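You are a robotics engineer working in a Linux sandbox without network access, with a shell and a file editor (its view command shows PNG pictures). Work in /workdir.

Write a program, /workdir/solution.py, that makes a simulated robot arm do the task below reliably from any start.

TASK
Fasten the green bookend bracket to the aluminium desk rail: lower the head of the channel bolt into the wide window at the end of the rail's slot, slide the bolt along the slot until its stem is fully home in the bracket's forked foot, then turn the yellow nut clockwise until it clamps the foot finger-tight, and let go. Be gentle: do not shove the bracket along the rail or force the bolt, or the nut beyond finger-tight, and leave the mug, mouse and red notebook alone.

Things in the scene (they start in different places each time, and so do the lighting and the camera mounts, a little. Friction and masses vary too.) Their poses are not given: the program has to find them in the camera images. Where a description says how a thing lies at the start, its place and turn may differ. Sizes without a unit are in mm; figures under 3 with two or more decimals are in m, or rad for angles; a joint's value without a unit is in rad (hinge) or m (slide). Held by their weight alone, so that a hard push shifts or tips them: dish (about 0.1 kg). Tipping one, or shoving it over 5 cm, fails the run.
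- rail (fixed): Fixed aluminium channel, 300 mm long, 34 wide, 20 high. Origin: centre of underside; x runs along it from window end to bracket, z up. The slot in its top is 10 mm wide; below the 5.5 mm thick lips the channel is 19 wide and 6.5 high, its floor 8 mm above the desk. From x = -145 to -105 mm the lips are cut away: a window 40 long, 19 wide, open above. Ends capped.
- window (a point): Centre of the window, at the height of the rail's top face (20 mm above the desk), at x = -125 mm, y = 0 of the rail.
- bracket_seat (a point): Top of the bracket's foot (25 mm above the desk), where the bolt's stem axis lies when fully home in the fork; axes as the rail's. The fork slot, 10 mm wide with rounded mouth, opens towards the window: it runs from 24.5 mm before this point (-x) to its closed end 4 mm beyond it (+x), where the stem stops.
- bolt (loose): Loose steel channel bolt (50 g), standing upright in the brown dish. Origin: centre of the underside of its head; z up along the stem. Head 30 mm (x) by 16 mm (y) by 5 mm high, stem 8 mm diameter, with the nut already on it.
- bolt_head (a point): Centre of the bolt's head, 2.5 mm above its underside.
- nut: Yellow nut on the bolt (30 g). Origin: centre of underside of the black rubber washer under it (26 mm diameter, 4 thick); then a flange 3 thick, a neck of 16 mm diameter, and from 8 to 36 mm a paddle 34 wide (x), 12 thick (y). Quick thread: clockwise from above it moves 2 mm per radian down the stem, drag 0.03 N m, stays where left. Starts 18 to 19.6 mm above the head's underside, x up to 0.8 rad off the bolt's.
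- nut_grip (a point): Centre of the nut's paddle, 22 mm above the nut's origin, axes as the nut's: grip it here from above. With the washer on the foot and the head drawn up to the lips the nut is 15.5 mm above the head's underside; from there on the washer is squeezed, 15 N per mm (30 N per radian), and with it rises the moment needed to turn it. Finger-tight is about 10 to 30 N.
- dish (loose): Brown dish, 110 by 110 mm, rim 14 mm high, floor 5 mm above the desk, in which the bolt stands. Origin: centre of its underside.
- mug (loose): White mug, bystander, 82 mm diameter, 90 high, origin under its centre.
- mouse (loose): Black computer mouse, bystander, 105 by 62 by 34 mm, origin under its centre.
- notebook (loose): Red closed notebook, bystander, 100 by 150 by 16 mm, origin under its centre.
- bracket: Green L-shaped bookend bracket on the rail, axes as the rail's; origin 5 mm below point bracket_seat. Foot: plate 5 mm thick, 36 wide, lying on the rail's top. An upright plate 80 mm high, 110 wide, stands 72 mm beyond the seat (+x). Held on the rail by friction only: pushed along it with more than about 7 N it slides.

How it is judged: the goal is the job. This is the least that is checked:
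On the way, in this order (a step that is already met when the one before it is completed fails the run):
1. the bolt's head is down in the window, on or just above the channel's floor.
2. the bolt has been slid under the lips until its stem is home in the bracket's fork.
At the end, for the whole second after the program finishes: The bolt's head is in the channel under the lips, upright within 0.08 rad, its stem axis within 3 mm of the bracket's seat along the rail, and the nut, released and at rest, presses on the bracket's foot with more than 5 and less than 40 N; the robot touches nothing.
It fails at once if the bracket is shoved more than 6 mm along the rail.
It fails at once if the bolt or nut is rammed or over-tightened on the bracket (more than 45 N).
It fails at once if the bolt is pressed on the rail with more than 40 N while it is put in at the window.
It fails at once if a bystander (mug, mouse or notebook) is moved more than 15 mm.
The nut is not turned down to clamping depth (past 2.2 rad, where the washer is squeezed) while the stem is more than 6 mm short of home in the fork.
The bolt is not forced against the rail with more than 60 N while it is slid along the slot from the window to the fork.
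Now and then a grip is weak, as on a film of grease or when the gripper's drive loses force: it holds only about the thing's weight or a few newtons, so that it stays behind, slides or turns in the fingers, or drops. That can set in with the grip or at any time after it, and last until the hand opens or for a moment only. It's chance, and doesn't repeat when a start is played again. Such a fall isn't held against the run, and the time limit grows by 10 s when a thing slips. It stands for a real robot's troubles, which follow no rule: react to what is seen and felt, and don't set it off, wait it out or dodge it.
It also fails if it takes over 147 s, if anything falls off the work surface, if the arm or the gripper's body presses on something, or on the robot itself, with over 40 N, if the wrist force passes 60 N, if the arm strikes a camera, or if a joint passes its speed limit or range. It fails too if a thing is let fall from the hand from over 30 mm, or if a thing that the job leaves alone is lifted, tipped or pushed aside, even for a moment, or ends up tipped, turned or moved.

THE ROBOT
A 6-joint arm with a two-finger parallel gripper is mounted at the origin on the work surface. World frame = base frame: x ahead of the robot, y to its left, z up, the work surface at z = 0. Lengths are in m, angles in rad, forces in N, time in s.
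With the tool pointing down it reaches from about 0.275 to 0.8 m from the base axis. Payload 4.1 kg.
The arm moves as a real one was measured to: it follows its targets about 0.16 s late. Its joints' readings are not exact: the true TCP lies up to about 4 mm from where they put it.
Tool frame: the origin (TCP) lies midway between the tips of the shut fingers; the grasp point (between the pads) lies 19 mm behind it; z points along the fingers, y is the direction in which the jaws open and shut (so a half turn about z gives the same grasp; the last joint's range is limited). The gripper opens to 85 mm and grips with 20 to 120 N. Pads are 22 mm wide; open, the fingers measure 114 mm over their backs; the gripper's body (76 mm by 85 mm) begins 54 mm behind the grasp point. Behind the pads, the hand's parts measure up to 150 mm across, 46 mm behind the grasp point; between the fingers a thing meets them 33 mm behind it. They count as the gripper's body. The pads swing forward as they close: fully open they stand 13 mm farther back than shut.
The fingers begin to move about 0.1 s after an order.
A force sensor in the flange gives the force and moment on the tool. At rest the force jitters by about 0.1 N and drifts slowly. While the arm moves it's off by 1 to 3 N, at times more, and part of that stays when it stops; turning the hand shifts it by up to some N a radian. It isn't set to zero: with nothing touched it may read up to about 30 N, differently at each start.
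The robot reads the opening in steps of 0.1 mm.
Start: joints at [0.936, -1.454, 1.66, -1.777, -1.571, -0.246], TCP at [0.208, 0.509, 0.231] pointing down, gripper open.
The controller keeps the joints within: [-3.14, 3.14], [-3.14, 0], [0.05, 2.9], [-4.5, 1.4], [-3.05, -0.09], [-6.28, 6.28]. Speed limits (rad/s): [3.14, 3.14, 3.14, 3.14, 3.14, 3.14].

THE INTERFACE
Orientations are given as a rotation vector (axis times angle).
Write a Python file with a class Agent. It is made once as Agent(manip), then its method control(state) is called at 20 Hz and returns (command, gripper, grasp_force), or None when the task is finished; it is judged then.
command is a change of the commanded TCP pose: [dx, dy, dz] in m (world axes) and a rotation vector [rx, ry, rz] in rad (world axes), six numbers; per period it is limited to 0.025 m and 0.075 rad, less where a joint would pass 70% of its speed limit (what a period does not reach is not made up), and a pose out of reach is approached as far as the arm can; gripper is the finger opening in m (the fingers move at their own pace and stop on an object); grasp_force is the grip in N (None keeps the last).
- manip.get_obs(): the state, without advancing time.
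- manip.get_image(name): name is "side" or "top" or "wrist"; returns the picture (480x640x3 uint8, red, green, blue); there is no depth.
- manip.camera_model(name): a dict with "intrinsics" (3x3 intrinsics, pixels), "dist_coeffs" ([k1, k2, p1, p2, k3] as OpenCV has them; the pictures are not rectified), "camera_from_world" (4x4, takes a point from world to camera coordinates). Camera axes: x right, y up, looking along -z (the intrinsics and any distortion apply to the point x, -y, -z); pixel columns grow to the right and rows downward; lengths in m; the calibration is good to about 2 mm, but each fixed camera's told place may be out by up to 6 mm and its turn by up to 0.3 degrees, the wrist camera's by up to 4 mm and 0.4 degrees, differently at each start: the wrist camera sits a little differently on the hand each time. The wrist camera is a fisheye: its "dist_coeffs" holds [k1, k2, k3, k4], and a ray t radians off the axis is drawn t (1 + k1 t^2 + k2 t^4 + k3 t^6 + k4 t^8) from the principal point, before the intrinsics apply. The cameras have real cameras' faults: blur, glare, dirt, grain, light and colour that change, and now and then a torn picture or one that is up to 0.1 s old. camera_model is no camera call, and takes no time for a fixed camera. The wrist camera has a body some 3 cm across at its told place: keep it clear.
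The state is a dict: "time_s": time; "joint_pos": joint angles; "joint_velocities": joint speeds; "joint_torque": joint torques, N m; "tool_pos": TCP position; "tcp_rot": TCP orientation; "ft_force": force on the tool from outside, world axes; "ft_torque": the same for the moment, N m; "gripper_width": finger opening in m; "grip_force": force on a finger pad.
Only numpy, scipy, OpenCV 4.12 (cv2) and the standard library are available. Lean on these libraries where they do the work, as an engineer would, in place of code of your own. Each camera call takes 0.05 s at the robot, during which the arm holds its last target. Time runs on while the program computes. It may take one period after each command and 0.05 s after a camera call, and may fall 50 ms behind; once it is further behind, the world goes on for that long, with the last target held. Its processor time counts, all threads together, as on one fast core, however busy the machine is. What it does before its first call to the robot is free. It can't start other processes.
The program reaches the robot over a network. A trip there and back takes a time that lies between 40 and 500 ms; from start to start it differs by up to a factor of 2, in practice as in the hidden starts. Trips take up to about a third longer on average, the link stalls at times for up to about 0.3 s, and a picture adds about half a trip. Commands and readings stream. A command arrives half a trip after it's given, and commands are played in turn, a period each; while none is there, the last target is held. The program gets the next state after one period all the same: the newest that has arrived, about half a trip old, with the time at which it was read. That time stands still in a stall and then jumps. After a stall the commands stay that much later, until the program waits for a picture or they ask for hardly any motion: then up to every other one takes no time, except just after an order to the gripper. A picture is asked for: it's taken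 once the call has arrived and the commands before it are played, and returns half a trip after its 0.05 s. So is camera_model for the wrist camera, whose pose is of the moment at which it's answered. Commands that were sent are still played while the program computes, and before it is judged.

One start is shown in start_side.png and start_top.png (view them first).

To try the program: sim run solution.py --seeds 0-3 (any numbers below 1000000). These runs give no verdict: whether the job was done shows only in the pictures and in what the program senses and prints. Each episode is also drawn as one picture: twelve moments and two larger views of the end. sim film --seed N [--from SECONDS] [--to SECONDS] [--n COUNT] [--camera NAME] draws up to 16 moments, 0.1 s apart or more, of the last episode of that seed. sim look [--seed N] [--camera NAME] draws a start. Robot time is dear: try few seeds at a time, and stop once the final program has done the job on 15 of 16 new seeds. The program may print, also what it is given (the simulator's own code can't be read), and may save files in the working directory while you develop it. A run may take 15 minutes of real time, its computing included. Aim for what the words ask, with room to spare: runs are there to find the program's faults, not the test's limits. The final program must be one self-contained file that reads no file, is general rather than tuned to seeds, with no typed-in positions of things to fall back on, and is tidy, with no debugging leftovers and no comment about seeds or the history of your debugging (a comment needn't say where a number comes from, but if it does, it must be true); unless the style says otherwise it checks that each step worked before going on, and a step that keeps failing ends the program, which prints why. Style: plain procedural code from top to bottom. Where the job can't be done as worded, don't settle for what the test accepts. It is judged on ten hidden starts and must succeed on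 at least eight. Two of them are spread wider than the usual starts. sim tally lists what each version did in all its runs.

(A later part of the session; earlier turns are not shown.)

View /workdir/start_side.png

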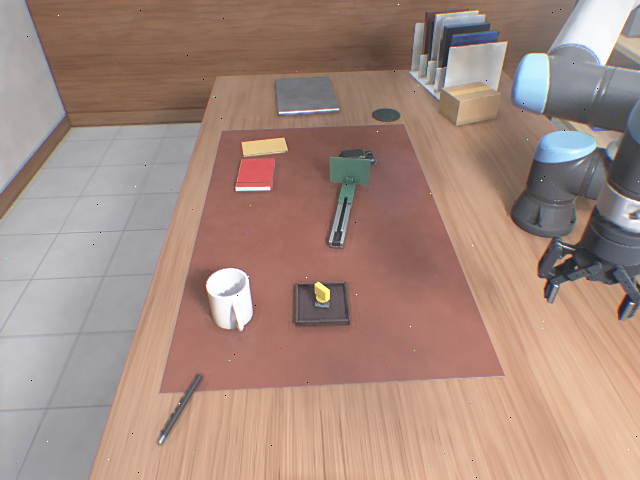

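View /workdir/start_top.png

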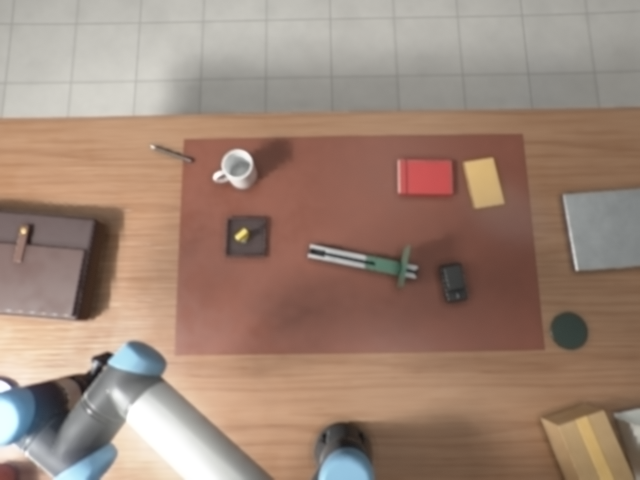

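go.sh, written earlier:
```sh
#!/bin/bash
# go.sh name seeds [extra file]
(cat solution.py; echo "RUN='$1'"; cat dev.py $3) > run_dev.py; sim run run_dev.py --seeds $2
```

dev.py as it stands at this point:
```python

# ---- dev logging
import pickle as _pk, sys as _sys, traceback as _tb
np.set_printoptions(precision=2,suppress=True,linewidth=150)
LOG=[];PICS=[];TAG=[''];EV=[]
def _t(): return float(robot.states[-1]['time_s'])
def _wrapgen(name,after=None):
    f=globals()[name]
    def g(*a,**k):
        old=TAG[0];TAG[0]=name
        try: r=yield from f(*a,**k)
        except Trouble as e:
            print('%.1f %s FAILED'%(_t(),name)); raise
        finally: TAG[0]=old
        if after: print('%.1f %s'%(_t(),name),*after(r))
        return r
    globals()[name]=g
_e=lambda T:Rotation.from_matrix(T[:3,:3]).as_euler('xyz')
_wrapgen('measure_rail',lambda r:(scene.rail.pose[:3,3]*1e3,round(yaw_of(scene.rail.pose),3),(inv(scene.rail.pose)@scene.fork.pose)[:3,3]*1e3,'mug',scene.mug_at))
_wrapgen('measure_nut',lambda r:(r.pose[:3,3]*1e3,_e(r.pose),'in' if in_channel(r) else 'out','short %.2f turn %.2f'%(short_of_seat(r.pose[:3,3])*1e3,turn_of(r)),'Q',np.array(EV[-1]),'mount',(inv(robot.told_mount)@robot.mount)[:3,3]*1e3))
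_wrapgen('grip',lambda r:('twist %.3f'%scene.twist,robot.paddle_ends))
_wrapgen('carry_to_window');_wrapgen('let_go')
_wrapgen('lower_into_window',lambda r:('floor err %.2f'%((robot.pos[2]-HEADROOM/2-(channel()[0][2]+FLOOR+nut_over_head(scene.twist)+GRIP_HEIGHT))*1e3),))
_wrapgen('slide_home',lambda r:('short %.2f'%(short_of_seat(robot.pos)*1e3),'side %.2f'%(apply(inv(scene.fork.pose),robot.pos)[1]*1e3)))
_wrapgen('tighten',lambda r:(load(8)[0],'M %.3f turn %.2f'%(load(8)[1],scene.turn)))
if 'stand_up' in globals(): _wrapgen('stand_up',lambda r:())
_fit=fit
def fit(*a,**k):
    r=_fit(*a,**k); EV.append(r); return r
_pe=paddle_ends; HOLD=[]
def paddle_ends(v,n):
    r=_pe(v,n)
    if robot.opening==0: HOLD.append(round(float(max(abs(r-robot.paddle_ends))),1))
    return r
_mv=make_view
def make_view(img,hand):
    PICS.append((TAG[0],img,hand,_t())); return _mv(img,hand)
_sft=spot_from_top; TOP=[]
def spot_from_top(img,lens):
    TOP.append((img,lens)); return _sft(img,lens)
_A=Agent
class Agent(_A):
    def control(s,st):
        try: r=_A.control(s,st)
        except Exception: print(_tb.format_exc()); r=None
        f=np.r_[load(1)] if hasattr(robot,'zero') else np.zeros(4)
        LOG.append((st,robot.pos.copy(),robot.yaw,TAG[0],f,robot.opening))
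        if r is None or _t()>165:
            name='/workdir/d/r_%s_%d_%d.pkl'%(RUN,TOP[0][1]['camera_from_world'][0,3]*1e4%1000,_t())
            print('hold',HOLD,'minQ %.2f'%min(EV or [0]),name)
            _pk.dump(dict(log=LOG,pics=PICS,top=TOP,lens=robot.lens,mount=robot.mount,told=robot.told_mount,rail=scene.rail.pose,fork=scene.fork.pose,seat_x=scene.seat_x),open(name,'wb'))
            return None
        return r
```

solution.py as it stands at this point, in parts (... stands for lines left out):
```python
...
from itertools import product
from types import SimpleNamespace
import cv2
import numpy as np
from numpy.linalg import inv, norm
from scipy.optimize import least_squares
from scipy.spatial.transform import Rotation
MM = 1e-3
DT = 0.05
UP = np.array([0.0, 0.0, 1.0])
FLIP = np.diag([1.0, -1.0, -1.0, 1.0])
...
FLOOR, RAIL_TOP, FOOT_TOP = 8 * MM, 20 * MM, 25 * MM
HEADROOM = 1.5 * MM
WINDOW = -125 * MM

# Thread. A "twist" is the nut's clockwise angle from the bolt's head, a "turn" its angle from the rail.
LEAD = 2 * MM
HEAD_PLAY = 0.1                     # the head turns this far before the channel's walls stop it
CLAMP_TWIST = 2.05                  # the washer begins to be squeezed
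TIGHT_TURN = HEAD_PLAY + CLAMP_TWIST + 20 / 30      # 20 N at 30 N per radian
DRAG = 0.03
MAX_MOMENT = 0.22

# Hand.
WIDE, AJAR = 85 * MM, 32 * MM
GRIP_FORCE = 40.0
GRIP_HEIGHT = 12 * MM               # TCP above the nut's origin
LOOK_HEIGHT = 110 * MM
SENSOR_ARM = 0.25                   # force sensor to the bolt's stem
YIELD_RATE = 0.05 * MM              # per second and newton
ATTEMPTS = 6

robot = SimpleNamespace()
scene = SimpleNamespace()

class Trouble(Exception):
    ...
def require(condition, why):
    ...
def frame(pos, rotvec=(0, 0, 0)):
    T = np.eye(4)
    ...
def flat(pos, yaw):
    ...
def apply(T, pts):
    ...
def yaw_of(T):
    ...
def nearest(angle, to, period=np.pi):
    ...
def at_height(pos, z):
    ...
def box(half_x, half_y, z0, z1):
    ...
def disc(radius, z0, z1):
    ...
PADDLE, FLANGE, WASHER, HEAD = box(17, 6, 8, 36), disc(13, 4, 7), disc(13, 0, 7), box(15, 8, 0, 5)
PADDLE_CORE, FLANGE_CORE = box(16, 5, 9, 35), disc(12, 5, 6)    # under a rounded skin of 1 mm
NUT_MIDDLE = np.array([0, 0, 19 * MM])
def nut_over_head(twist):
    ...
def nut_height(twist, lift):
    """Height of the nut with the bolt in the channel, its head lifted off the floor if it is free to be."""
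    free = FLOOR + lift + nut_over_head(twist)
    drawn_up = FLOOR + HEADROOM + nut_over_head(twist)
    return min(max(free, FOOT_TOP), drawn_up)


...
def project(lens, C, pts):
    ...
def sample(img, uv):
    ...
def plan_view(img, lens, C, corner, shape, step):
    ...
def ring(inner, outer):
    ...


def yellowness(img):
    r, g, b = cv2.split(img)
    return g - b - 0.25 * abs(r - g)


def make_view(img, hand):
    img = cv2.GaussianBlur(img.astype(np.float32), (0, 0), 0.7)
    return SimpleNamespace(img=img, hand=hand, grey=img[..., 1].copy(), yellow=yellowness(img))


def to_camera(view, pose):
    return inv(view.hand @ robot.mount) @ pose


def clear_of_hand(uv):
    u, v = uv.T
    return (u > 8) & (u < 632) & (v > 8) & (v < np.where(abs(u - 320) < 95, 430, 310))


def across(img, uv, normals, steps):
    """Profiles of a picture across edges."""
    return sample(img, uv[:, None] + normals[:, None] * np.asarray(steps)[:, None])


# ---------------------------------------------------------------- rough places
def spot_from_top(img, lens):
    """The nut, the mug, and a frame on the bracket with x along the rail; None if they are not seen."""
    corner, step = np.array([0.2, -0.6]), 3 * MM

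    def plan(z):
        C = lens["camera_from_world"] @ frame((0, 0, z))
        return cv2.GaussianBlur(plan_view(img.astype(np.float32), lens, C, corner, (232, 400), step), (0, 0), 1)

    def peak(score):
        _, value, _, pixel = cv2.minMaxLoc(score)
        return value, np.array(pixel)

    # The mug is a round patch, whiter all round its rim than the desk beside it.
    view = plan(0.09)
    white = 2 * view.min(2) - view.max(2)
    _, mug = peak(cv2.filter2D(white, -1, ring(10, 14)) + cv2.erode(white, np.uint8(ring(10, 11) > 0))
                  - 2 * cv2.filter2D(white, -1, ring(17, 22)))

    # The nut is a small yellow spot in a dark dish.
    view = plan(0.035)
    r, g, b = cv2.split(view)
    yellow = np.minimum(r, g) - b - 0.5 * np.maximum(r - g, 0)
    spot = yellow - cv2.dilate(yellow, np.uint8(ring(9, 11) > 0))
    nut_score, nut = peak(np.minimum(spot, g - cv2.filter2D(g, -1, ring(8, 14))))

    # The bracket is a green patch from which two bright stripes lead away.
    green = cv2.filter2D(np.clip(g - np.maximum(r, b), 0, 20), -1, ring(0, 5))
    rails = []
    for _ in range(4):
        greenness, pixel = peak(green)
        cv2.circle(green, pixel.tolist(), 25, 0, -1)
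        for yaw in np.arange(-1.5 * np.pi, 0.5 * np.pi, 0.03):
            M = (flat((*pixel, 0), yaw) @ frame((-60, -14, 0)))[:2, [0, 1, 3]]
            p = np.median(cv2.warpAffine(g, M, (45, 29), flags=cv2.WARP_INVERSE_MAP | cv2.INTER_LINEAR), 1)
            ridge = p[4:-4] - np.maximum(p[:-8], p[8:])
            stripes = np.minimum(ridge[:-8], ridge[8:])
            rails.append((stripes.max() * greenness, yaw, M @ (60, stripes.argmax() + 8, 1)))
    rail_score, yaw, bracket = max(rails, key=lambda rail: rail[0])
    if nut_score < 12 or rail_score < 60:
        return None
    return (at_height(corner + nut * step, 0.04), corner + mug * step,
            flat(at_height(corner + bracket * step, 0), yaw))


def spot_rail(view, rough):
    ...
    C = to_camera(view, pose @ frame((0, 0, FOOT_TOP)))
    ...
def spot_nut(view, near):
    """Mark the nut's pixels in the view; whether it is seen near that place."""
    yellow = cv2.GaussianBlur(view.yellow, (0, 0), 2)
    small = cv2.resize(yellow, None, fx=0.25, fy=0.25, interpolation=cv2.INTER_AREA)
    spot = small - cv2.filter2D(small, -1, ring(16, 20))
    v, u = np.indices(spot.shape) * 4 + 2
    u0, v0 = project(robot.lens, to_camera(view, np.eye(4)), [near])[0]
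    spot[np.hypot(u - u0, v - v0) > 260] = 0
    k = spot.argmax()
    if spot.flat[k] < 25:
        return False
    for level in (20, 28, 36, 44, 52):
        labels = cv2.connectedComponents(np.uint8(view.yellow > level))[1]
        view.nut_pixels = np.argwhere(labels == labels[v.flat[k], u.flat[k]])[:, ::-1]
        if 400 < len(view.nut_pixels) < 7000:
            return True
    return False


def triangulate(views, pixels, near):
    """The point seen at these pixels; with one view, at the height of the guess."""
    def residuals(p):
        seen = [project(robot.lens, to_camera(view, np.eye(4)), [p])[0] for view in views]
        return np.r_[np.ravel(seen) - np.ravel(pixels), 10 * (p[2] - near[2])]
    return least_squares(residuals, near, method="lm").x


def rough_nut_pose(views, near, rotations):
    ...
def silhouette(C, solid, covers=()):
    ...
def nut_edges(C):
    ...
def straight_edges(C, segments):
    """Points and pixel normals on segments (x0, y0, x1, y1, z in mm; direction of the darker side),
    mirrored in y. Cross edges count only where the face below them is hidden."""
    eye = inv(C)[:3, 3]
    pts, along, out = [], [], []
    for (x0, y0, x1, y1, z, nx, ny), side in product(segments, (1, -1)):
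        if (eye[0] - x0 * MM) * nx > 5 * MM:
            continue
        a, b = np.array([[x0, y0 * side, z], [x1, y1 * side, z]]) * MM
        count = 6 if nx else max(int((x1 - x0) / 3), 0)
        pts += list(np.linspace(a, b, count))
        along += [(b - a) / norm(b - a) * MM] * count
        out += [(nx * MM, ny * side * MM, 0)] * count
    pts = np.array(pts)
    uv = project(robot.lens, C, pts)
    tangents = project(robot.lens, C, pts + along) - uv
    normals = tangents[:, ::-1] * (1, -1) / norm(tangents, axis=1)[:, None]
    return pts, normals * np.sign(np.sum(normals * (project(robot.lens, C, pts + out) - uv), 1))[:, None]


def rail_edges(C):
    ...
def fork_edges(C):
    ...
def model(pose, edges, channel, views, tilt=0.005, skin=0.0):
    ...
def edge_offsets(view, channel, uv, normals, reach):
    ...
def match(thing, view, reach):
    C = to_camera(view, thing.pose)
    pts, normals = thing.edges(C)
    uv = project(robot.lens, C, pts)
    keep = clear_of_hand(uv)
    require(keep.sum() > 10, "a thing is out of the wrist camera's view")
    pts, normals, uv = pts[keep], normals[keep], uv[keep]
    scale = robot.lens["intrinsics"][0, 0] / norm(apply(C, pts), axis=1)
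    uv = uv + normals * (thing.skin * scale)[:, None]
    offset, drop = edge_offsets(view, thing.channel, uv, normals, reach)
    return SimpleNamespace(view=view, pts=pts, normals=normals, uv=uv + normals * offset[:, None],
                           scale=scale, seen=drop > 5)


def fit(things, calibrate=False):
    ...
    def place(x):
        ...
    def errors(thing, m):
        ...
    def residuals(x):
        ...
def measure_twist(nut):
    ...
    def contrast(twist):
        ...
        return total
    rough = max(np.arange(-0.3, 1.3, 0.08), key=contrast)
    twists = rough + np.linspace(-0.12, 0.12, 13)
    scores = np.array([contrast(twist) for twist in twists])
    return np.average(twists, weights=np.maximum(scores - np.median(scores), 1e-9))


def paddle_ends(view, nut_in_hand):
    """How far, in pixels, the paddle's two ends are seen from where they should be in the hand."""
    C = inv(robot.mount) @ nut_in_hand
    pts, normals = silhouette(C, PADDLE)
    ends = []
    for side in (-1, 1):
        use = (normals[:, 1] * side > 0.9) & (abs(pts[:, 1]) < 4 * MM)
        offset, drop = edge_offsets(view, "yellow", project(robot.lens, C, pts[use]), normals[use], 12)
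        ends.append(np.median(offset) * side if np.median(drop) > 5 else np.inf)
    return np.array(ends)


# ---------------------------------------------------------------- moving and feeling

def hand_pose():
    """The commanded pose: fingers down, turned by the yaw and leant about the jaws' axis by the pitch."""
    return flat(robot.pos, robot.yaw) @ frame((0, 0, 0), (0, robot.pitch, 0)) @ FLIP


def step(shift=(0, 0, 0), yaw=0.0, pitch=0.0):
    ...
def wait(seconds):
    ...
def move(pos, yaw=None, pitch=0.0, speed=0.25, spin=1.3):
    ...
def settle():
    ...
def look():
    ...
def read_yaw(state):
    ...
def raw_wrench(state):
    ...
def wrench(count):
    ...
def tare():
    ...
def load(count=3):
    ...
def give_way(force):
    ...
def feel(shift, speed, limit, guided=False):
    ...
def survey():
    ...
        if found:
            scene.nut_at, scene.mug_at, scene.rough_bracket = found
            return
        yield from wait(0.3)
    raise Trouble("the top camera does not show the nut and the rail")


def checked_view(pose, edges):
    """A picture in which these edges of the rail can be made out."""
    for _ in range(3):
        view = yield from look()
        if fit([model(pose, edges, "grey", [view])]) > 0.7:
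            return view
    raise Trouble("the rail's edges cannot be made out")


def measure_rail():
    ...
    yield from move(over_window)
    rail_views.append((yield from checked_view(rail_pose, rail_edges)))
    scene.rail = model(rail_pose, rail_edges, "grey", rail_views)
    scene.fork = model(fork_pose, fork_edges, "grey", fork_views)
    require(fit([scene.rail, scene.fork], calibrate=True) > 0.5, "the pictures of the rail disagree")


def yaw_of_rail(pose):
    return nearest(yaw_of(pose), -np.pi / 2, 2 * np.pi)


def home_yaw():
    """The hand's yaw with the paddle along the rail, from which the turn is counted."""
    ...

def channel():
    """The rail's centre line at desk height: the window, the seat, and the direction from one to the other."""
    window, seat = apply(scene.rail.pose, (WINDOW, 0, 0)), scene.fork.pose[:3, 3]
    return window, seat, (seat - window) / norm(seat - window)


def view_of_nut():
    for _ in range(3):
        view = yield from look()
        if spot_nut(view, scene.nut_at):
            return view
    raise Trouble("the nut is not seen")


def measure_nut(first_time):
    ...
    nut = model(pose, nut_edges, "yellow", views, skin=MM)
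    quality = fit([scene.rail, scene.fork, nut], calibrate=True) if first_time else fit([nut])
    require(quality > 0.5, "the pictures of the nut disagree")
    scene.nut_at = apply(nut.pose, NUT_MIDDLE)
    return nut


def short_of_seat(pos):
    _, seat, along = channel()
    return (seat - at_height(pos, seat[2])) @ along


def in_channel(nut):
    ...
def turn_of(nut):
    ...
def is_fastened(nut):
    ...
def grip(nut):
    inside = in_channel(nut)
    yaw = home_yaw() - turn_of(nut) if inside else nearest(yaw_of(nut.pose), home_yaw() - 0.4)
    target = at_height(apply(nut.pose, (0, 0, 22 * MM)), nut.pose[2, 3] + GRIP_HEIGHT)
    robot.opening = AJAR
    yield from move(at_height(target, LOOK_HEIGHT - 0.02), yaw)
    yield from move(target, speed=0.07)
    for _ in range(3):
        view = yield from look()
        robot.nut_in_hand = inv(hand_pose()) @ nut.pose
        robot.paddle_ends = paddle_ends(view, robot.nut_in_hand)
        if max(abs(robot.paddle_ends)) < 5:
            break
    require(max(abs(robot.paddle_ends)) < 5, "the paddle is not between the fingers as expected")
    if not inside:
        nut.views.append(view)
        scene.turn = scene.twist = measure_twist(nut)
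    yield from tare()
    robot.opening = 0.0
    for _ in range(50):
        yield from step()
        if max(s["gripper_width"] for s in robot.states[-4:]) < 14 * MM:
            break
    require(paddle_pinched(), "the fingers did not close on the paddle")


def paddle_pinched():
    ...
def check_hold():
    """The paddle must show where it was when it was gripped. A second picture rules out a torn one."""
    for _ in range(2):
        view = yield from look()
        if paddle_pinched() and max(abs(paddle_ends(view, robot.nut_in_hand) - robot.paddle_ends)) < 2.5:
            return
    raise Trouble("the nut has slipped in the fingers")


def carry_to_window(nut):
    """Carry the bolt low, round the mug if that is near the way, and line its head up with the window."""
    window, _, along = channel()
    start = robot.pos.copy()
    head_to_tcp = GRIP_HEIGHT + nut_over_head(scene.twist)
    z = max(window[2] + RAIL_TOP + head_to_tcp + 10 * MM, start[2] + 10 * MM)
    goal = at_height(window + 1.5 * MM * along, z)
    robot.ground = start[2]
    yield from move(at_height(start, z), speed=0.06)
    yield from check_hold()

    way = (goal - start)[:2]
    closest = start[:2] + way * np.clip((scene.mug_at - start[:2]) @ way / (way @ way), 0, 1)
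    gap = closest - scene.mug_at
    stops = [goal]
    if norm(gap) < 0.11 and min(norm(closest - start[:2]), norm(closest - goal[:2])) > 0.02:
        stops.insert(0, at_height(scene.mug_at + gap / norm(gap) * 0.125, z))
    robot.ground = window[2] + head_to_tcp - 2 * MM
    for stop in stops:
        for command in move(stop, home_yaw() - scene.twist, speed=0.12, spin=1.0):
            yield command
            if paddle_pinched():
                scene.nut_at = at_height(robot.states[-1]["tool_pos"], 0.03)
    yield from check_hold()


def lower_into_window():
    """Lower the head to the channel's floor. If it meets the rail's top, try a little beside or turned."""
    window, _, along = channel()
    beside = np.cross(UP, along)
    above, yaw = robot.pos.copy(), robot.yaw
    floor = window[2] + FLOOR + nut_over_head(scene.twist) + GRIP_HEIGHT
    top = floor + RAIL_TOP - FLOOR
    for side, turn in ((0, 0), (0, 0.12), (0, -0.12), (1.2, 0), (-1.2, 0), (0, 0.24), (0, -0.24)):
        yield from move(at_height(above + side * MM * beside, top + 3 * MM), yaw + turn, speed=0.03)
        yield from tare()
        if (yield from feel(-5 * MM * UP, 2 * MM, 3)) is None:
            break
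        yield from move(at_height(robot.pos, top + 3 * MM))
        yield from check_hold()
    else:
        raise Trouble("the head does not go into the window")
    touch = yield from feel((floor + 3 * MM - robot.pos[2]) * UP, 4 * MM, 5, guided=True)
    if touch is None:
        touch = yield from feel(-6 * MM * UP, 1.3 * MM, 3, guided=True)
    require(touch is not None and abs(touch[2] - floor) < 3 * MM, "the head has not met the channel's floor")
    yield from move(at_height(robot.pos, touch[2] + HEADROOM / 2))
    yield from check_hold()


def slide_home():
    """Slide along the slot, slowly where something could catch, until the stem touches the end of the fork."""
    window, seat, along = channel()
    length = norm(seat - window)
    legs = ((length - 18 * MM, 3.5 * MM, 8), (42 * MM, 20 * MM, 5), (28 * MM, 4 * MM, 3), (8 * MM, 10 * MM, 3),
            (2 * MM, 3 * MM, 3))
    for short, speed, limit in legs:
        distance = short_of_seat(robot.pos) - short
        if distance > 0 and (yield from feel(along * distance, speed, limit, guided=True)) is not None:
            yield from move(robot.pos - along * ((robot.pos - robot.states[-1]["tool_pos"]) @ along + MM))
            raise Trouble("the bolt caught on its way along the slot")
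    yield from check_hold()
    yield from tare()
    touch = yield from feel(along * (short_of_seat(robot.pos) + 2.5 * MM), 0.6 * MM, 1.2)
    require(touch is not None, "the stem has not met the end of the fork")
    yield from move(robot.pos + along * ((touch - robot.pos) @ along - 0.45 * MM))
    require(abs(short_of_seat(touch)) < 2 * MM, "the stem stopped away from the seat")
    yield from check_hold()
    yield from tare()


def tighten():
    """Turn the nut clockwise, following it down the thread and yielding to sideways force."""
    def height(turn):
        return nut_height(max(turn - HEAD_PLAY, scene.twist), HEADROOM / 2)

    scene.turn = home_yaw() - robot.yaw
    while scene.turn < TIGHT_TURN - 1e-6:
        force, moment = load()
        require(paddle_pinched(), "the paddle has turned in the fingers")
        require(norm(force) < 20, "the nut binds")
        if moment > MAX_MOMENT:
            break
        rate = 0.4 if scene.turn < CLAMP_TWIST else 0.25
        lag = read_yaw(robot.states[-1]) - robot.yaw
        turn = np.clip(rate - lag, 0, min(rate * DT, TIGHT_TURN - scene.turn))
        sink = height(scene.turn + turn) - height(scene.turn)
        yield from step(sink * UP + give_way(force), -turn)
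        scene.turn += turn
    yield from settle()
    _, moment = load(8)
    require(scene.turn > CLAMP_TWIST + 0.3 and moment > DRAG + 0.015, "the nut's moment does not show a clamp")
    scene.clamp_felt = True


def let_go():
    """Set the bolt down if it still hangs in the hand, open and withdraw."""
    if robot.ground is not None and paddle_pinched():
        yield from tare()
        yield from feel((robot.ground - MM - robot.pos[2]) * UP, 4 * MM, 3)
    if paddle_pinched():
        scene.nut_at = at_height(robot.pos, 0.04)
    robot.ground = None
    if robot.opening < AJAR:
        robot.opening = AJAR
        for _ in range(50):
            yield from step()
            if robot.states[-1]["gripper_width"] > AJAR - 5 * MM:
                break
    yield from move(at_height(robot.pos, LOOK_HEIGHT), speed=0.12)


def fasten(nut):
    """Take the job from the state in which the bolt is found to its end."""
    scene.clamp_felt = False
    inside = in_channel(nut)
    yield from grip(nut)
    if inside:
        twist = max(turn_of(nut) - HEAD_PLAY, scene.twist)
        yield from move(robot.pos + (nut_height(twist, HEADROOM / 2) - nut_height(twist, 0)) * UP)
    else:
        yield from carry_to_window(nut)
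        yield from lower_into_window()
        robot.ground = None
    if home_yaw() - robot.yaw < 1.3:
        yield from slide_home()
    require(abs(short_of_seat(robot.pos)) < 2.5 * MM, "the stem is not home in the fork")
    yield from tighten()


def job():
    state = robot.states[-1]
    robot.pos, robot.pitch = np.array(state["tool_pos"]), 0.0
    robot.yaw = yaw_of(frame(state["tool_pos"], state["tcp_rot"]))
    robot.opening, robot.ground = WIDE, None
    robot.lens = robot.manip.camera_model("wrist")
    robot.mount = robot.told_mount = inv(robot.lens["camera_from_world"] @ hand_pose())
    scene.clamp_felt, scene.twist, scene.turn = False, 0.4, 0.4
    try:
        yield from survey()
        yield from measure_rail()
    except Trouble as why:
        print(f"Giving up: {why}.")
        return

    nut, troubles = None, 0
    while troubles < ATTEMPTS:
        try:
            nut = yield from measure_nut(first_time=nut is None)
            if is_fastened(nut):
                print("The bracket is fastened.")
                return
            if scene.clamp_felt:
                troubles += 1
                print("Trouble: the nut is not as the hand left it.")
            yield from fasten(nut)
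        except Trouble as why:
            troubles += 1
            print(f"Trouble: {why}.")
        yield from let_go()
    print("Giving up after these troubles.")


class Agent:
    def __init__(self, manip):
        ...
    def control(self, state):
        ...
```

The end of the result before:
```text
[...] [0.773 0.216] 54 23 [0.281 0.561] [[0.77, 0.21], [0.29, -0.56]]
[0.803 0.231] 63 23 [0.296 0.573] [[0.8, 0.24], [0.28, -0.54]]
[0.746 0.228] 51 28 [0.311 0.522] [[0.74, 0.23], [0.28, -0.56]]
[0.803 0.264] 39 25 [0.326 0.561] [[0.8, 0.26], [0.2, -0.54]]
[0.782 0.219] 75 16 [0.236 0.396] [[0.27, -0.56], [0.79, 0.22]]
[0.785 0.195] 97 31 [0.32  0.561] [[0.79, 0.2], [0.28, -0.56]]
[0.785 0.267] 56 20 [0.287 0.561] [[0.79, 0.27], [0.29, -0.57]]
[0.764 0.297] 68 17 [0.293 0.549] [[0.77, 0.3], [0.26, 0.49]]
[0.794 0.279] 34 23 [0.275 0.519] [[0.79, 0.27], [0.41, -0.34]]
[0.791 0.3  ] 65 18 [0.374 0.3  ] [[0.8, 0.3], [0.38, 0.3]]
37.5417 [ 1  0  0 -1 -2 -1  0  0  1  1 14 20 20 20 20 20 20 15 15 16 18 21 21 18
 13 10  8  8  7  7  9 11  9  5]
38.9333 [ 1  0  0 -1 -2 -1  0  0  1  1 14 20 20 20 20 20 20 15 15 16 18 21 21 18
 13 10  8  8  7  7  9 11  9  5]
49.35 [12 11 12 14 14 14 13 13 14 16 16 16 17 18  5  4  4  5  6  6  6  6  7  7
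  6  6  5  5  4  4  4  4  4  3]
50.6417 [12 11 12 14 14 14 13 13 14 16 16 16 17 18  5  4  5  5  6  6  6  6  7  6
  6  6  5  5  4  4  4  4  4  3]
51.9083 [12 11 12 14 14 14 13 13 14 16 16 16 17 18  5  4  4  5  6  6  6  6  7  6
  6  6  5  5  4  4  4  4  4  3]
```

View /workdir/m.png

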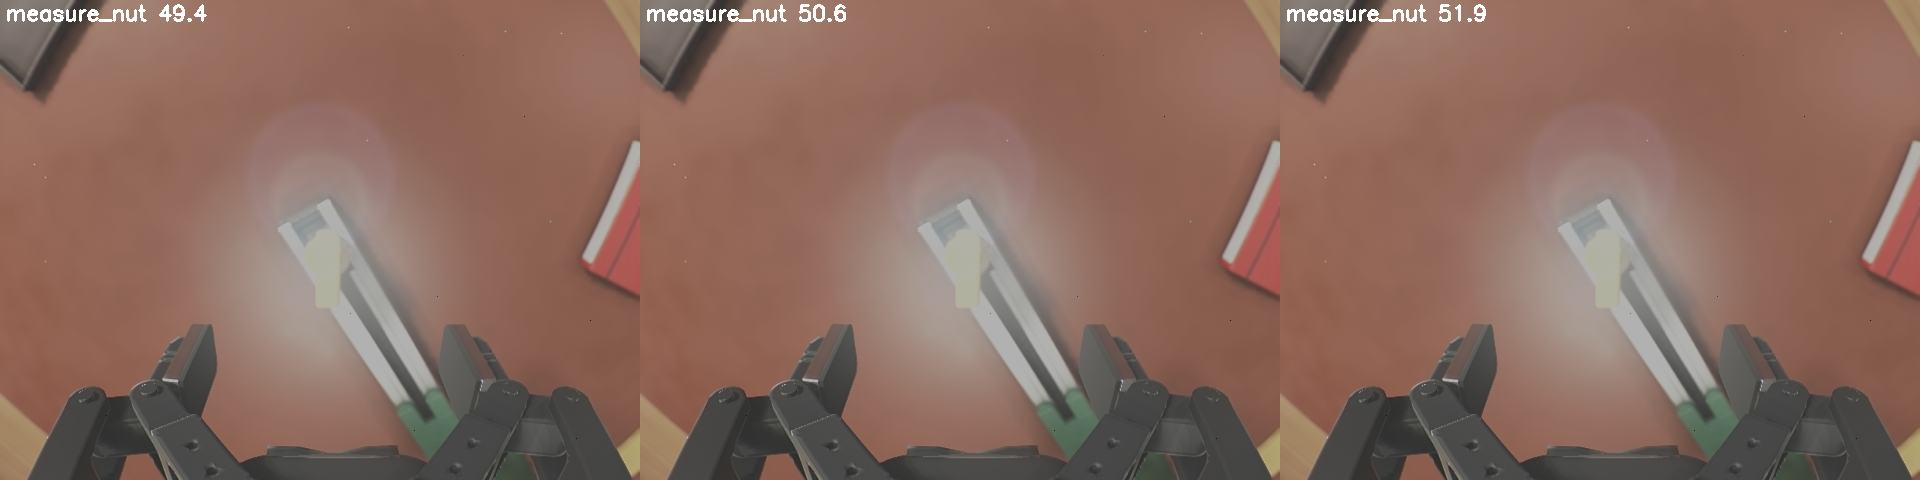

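```bash
cd /workdir; cat > ed.py <<'E'
def edit(*pairs):
    s=open('solution.py').read()
    for p in pairs:
        if len(p)==2:
            assert s.count(p[0])==1,(s.count(p[0]),p[0]); s=s.replace(*p)
        else:
            i=s.index(p[0]); j=s.index(p[1],i); s=s[:i]+p[2]+s[j:]
    open('solution.py','w').write(s)
E
python3 - <<'E'
from ed import edit
edit(
("LOOK_HEIGHT = 110 * MM\n","LOOK_HEIGHT = 85 * MM               # the open fingers pass over the mug\nRAIL_LOOK_HEIGHT = 55 * MM\n"),
("MAX_MOMENT = 0.22","MAX_MOMENT = 0.25"),
("    # The mug is a round patch","    # The nut is a small yellow",'''    # The mug's rim is whiter than the desk beside it, most of the way round.
    white = plan(0.09).min(2)
    spokes = [np.array([np.cos(a), np.sin(a)]) for a in np.arange(16) * np.pi / 8]
    rim, desk = ([np.roll(white, np.int32(np.round(radius * s)), (0, 1)) for s in spokes] for radius in (12, 19))
    _, mug = peak(np.sort(np.subtract(rim, desk), 0)[3])

'''),
("def make_view(img, hand):","def to_camera",'''def make_view(img, hand):
    img = cv2.GaussianBlur(img.astype(np.float32), (0, 0), 0.7)
    return SimpleNamespace(img=img, hand=hand, grey=img[..., 1].copy(), yellow=yellowness(img),
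                           wide_open=robot.opening == WIDE)


'''),
("def clear_of_hand(uv):","def across",'''def clear_of_hand(view, uv):
    u, v = uv.T
    between_fingers = view.wide_open & (abs(u - 320) < 95)
    return (u > 8) & (u < 632) & (v > 8) & (v < np.where(between_fingers, 430, 298))


'''),
("keep = clear_of_hand(uv)","keep = clear_of_hand(view, uv)"),
("    if spot.flat[k] < 25:","def triangulate",'''    contrast = spot.flat[k]
    if contrast < 20:       # absent, or veiled by glare
        return False
    for share in (0.75, 0.6, 0.45, 0.3):
        labels = cv2.connectedComponents(np.uint8(view.yellow > small.flat[k] - share * contrast))[1]
        view.nut_pixels = np.argwhere(labels == labels[v.flat[k], u.flat[k]])[:, ::-1]
        if 800 < len(view.nut_pixels) < 7000:
            return True
    return False


'''),
("mirrored in y. Cross edges count only where the face below them is hidden.","mirrored in y. An edge counts only if little or nothing shows of the face below it."),
("        if (eye[0] - x0 * MM) * nx > 5 * MM:","        if (eye[0] / MM - x0) * nx > 5 or (eye[1] / MM * side - y0) * ny > 15:"),
("seen=drop > 5)","seen=drop > 3)"),
("def paddle_ends(","# ---------------------------------------------------------------- moving",'''def paddle_end(view):
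    """How far, in pixels, the paddle's near end is seen from where it should be in the hand."""
    pts = [(x * MM, y * MM, 8 * MM) for x in (-17, 17) for y in range(-3, 4)]
    uv = min(np.split(project(robot.lens, inv(robot.mount) @ robot.nut_in_hand, pts), 2), key=lambda p: p[0, 1])
    offset, drop = edge_offsets(view, "yellow", uv, np.tile((0.0, -1.0), (len(uv), 1)), 14)
    return np.median(offset) if np.median(drop) > 2.5 else np.inf


'''),
("def checked_view(","def yaw_of_rail",'''def rail_view(pos, yaw, thing):
    """Add a picture from this hand pose to the thing's views, unless glare or a tear spoils every try."""
    yield from move(pos, yaw, spin=1.1)
    for _ in range(3):
        view = yield from look()
        if fit([model(thing.pose, thing.edges, "grey", [view])]) > 0.65:
            thing.views.append(view)
            return
        yield from move(pos, robot.yaw - 0.2)


def measure_rail():
    """Look at the window and the fork along and across the rail. The half turn over the seat also
    shows how the force sensor's offset changes over the turn that will tighten the nut."""
    rough = scene.rough_bracket
    for aside in (0, -0.4, 0.4):
        yield from move(apply(rough, (-0.12, 0, 0.13)), yaw_of_rail(rough) + np.pi + aside)
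        found = spot_rail((yield from look()), rough)
        if found:
            break
    require(found, "the rail's window and the fork are not seen")
    pose, scene.seat_x = found
    scene.rail = model(pose, rail_edges, "grey", [])
    scene.fork = model(pose @ frame((scene.seat_x, 0, 0)), fork_edges, "grey", [])
    over_window, over_seat = apply(pose, [(WINDOW, 0, RAIL_LOOK_HEIGHT), (scene.seat_x, 0, RAIL_LOOK_HEIGHT)])
    yaw = yaw_of_rail(pose)

    robot.opening = AJAR
    yield from rail_view(over_window, yaw + np.pi, scene.rail)
    yield from rail_view(over_seat, yaw + np.pi, scene.fork)
    first = len(robot.states)
    yield from rail_view(over_seat, yaw + np.pi / 2, scene.fork)
    yield from rail_view(over_seat, yaw, scene.fork)
    yield from wait(0.2)
    states = robot.states[first:]
    yield from rail_view(over_window, yaw, scene.rail)
    yield from rail_view(over_window, yaw + np.pi / 2, scene.rail)
    yield from move(at_height(over_window, LOOK_HEIGHT))

    require(min(len(scene.rail.views), len(scene.fork.views)) >= 2, "the rail's edges cannot be made out")
    require(fit([scene.rail, scene.fork], calibrate=True) > 0.5, "the pictures of the rail disagree")
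    turned = np.array([nearest(read_yaw(s), yaw + np.pi / 2, 2 * np.pi) - yaw for s in states])
    curve = np.polyfit(turned, [raw_wrench(s) for s in states], 6)
    robot.offset_at = lambda y: np.polyval(curve, np.clip(y - yaw, turned.min(), turned.max()))


'''),
('''    return window, seat, (seat - window) / norm(seat - window)''','''    return window, seat, (seat - window) / norm(seat - window)'''),
("def view_of_nut():","def short_of_seat",'''def measure_nut(view_count):
    """Find the nut's pose from several sides, passing over those from which it does not show well."""
    sweep = 1.2 if robot.yaw < home_yaw() - 0.4 else -1.2
    views = []
    for yaw in robot.yaw + sweep * np.arange(4):
        yield from move(at_height(scene.nut_at, LOOK_HEIGHT), yaw)
        robot.opening = WIDE
        view = yield from look()
        if spot_nut(view, scene.nut_at):
            views.append(view)
            scene.nut_at = triangulate([view], [view.nut_pixels.mean(0)], scene.nut_at)
        if len(views) == view_count:
            break
    require(len(views) >= 2, "the nut is not seen")

    upright = [flat((0, 0, 0), yaw) for yaw in np.arange(20) * np.pi / 20]
    overlap, pose = rough_nut_pose(views, scene.nut_at, upright)
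    nut = model(pose, nut_edges, "yellow", views, skin=MM)
    require(fit([nut]) > 0.5, "the pictures of the nut disagree")
    scene.nut_at = apply(nut.pose, NUT_MIDDLE)
    return nut


'''),
("    yield from move(at_height(target, LOOK_HEIGHT - 0.02), yaw)","    if not inside:\n        nut.views",'''    yield from move(at_height(target, LOOK_HEIGHT), yaw)
    yield from move(target, speed=0.07)
    robot.nut_in_hand = inv(hand_pose()) @ nut.pose
    for _ in range(3):
        view = yield from look()
        robot.paddle_end = paddle_end(view)
        if abs(robot.paddle_end) < 8:
            break
    require(abs(robot.paddle_end) < 8, "the paddle is not between the fingers as expected")
'''),
("        if paddle_pinched() and max(abs(paddle_ends(view, robot.nut_in_hand) - robot.paddle_ends)) < 2.5:\n            return\n",
 "        robot.slip = abs(paddle_end(view) - robot.paddle_end)\n        if paddle_pinched() and robot.slip < 3:\n            return\n"),
("    robot.ground = window[2] + head_to_tcp - 2 * MM\n","    robot.ground = window[2] + RAIL_TOP + head_to_tcp\n"),
("robot.pos[2]) * UP, 4 * MM, 5, guided=True)","robot.pos[2]) * UP, 3 * MM, 5, guided=True)"),
("-6 * MM * UP, 1.3 * MM, 3","-6 * MM * UP, 1.2 * MM, 3"),
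("    yield from move(at_height(robot.pos, touch[2] + HEADROOM / 2))\n","    robot.ground = None\n    yield from move(at_height(robot.pos, touch[2] + HEADROOM / 2))\n"),
("        yield from lower_into_window()\n        robot.ground = None\n","        yield from lower_into_window()\n"),
("(8 * MM, 10 * MM, 3),\n            (2 * MM, 3 * MM, 3))","(9 * MM, 10 * MM, 3),\n            (2.5 * MM, 3.5 * MM, 3))"),
("(short_of_seat(robot.pos) + 2.5 * MM), 0.6 * MM, 1.2)","(short_of_seat(robot.pos) + 3 * MM), 0.7 * MM, 1.2)"),
("require(abs(short_of_seat(touch)) < 2 * MM,","require(short_of_seat(touch) < 2 * MM,"),
("    require(abs(short_of_seat(robot.pos)) < 2.5 * MM,","    require(short_of_seat(robot.pos) < 2.5 * MM,"),
("    return min(max(free, FOOT_TOP), drawn_up)","    return max(free, FOOT_TOP) if drawn_up > FOOT_TOP else FOOT_TOP - (FOOT_TOP - drawn_up) / 2"),
("    scene.turn = home_yaw() - robot.yaw\n","def let_go",'''    scene.turn = home_yaw() - robot.yaw
    moment = 0.0
    while scene.turn < TIGHT_TURN - 1e-6 and moment < MAX_MOMENT:
        force, moment = load()[0], load(10)[1]
        require(paddle_pinched(), "the paddle has turned in the fingers")
        require(norm(force) < 20, "the nut binds")
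        rate = 0.4 if scene.turn < CLAMP_TWIST else 0.25
        lag = read_yaw(robot.states[-1]) - robot.yaw
        turn = np.clip(rate - lag, 0, min(rate * DT, TIGHT_TURN - scene.turn))
        sink = height(scene.turn + turn) - height(scene.turn)
        yield from step(sink * UP + give_way(force), -turn)
        scene.turn += turn
    for _ in settle():
        yield _
        moment = max(moment, load(10)[1])
    require(scene.turn > CLAMP_TWIST + 0.3 and moment > DRAG + 0.03, "the nut's moment does not show a clamp")
    scene.clamp_felt = True


'''.replace("for _ in settle():\n        yield _","for command in settle():\n        yield command")),
("        yield from tare()\n        yield from feel((robot.ground - MM - robot.pos[2]) * UP, 4 * MM, 3)\n",
 "        yield from move(at_height(robot.pos, min(robot.ground + (2 + robot.slip) * MM, robot.pos[2])))\n        yield from tare()\n        yield from feel((robot.ground - 15 * MM - robot.pos[2]) * UP, 2 * MM, 3)\n"),
("measure_nut(first_time=nut is None)","measure_nut(3 if nut is None else 2)"),
)
s=open('dev.py').read()
s=s.replace("robot.paddle_ends))\n_wrapgen","round(robot.paddle_end,1)))\n_wrapgen")
i=s.index("_pe=paddle_ends");j=s.index("_mv=make_view")
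s=s[:i]+'''_pe=paddle_end; HOLD=[]
def paddle_end(v):
    r=_pe(v)
    if robot.opening==0: HOLD.append(round(float(r-robot.paddle_end),1))
    return r
'''+s[j:]
s=s.replace("'mug',scene.mug_at)","'views',len(scene.rail.views),len(scene.fork.views),np.array(EV))").replace("PICS.append((TAG[0],img,hand,_t()))","PICS.append((TAG[0],img,hand,_t(),robot.opening))")
s=s.replace("_wrapgen('measure_nut',lambda r:(r.pose[:3,3]*1e3,","_wrapgen('measure_nut',lambda r:(apply(inv(scene.fork.pose),r.pose[:3,3])*1e3,")
open('dev.py','w').write(s)
E
./go.sh b 2,4,6,7
```

```text
seed 2: ran (101.11 s, 0.33 s of it while the program computed)
  peaks (forces smoothed over 0.04 s; joint_speed as a share of its limit): {'wrist_N': 9.38, 'joint_speed': 0.41}
  printed:
    22.9 measure_rail [581.38 -82.2   -0.36] -1.801 [30.62 -1.22  0.21] views 3 3 [1.   1.   1.   1.   0.92 1.   0.99]
    30.4 measure_nut [-422.71  -86.98   20.32] [ 0.01 -0.    0.11] out short 422.13 turn 1.23 Q 0.9019607843137255 mount [-1.07  3.33  1.26]
    37.4 grip twist 0.511 -3.6
    55.7 lower_into_window floor err -0.49
    83.8 slide_home short -0.05 side 0.05
    93.3 tighten [ 1.   -1.64 -4.62] M 0.177 turn 2.82
    98.7 measure_nut [-0.58 -0.15 22.95] [ 0.   -0.    1.68] in short 0.48 turn 2.81 Q 0.8787878787878788 mount [-1.07  3.33  1.26]
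    The bracket is fastened.
    hold [0.0, -0.1, 0.8, 1.1, 1.0] minQ 0.88 /workdir/d/r_b_41_98.pkl
seed 4: ran (98.93 s, 0.37 s of it while the program computed)
  peaks (forces smoothed over 0.04 s; joint_speed as a share of its limit): {'wrist_N': 11.61, 'joint_speed': 0.4}
  printed:
    22.2 measure_rail [552.37  62.81  -2.84] -1.801 [31.24 -2.16  1.1 ] views 3 3 [1.   0.99 0.95 1.   0.99 1.   0.94]
    29.7 measure_nut [-384.14 -125.24   21.35] [-0.   -0.    2.76] out short 382.48 turn 1.72 Q 0.946236559139785 mount [-0.67 -0.    1.22]
    36.8 grip twist 0.623 -1.2
    53.6 lower_into_window floor err 0.93
    82.0 slide_home short -0.30 side 0.01
    91.3 tighten [ 1.64  1.15 -4.97] M 0.161 turn 2.82
    96.6 measure_nut [-0.35 -0.17 22.94] [ 0.   -0.    1.68] in short 0.28 turn 2.80 Q 0.84375 mount [-0.67 -0.    1.22]
    The bracket is fastened.
    hold [0.3, 0.9, 1.4, 1.2, 1.1] minQ 0.84 /workdir/d/r_b_85_96.pkl
seed 6: ran (97.09 s, 0.37 s of it while the program computed)
  peaks (forces smoothed over 0.04 s; joint_speed as a share of its limit): {'wrist_N': 13.12, 'joint_speed': 0.4}
  printed:
    22.8 measure_rail [560.8  -46.27   1.26] -1.627 [49.94 -2.22  1.3 ] views 3 3 [0.94 0.99 1.   1.   1.   1.   0.91]
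    30.2 measure_nut [-351.95 -142.52   19.9 ] [ 0.   -0.    2.29] out short 350.41 turn 2.37 Q 0.84375 mount [-1.52  0.85 -0.69]
    35.4 grip twist 0.819 -3.1
    52.3 lower_into_window floor err 0.34
    80.7 slide_home short 0.36 side 0.05
    89.4 tighten [-1.36 -1.97 -2.91] M 0.154 turn 2.82
    94.7 measure_nut [-1.27 -0.07 22.4 ] [-0.   -0.    1.85] in short 1.18 turn 2.80 Q 0.8415841584158416 mount [-1.52  0.85 -0.69]
    The bracket is fastened.
    hold [-0.4, -2.0, -2.0, -0.5, -0.6] minQ 0.84 /workdir/d/r_b_317_94.pkl
seed 7: ran (89.91 s, 0.29 s of it while the program computed)
  peaks (forces smoothed over 0.04 s; joint_speed as a share of its limit): {'wrist_N': 8.78, 'joint_speed': 0.4}
  printed:
    20.4 measure_rail [ 549.18 -125.2     0.19] -1.714 [15.97 -2.06  0.6 ] views 3 3 [1.   1.   1.   1.   1.   1.   0.86]
    27.1 measure_nut [-327.21  -93.2    20.58] [ 0.   -0.    0.98] out short 325.83 turn 0.44 Q 0.9326923076923077 mount [0.27 1.34 0.19]
    32.5 grip twist 0.356 -3.7
    48.8 lower_into_window floor err -0.28
    73.3 slide_home short 0.67 side 0.04
    83.1 tighten [-0.45 -2.46 -3.76] M 0.108 turn 2.82
    88.0 measure_nut [-1.43 -0.15 22.99] [ 0.   -0.    1.76] in short 1.33 turn 2.81 Q 0.8888888888888888 mount [0.27 1.34 0.19]
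    The bracket is fastened.
    hold [0.2, 0.2, 0.4, 0.6, 0.6] minQ 0.86 /workdir/d/r_b_20_87.pkl
seed 2 drawn, picture: /workdir/pics/film_13_2.png
seed 4 drawn, picture: /workdir/pics/film_13_4.png
seed 6 drawn, picture: /workdir/pics/film_13_6.png
seed 7 drawn, picture: /workdir/pics/film_13_7.png
4 run
```

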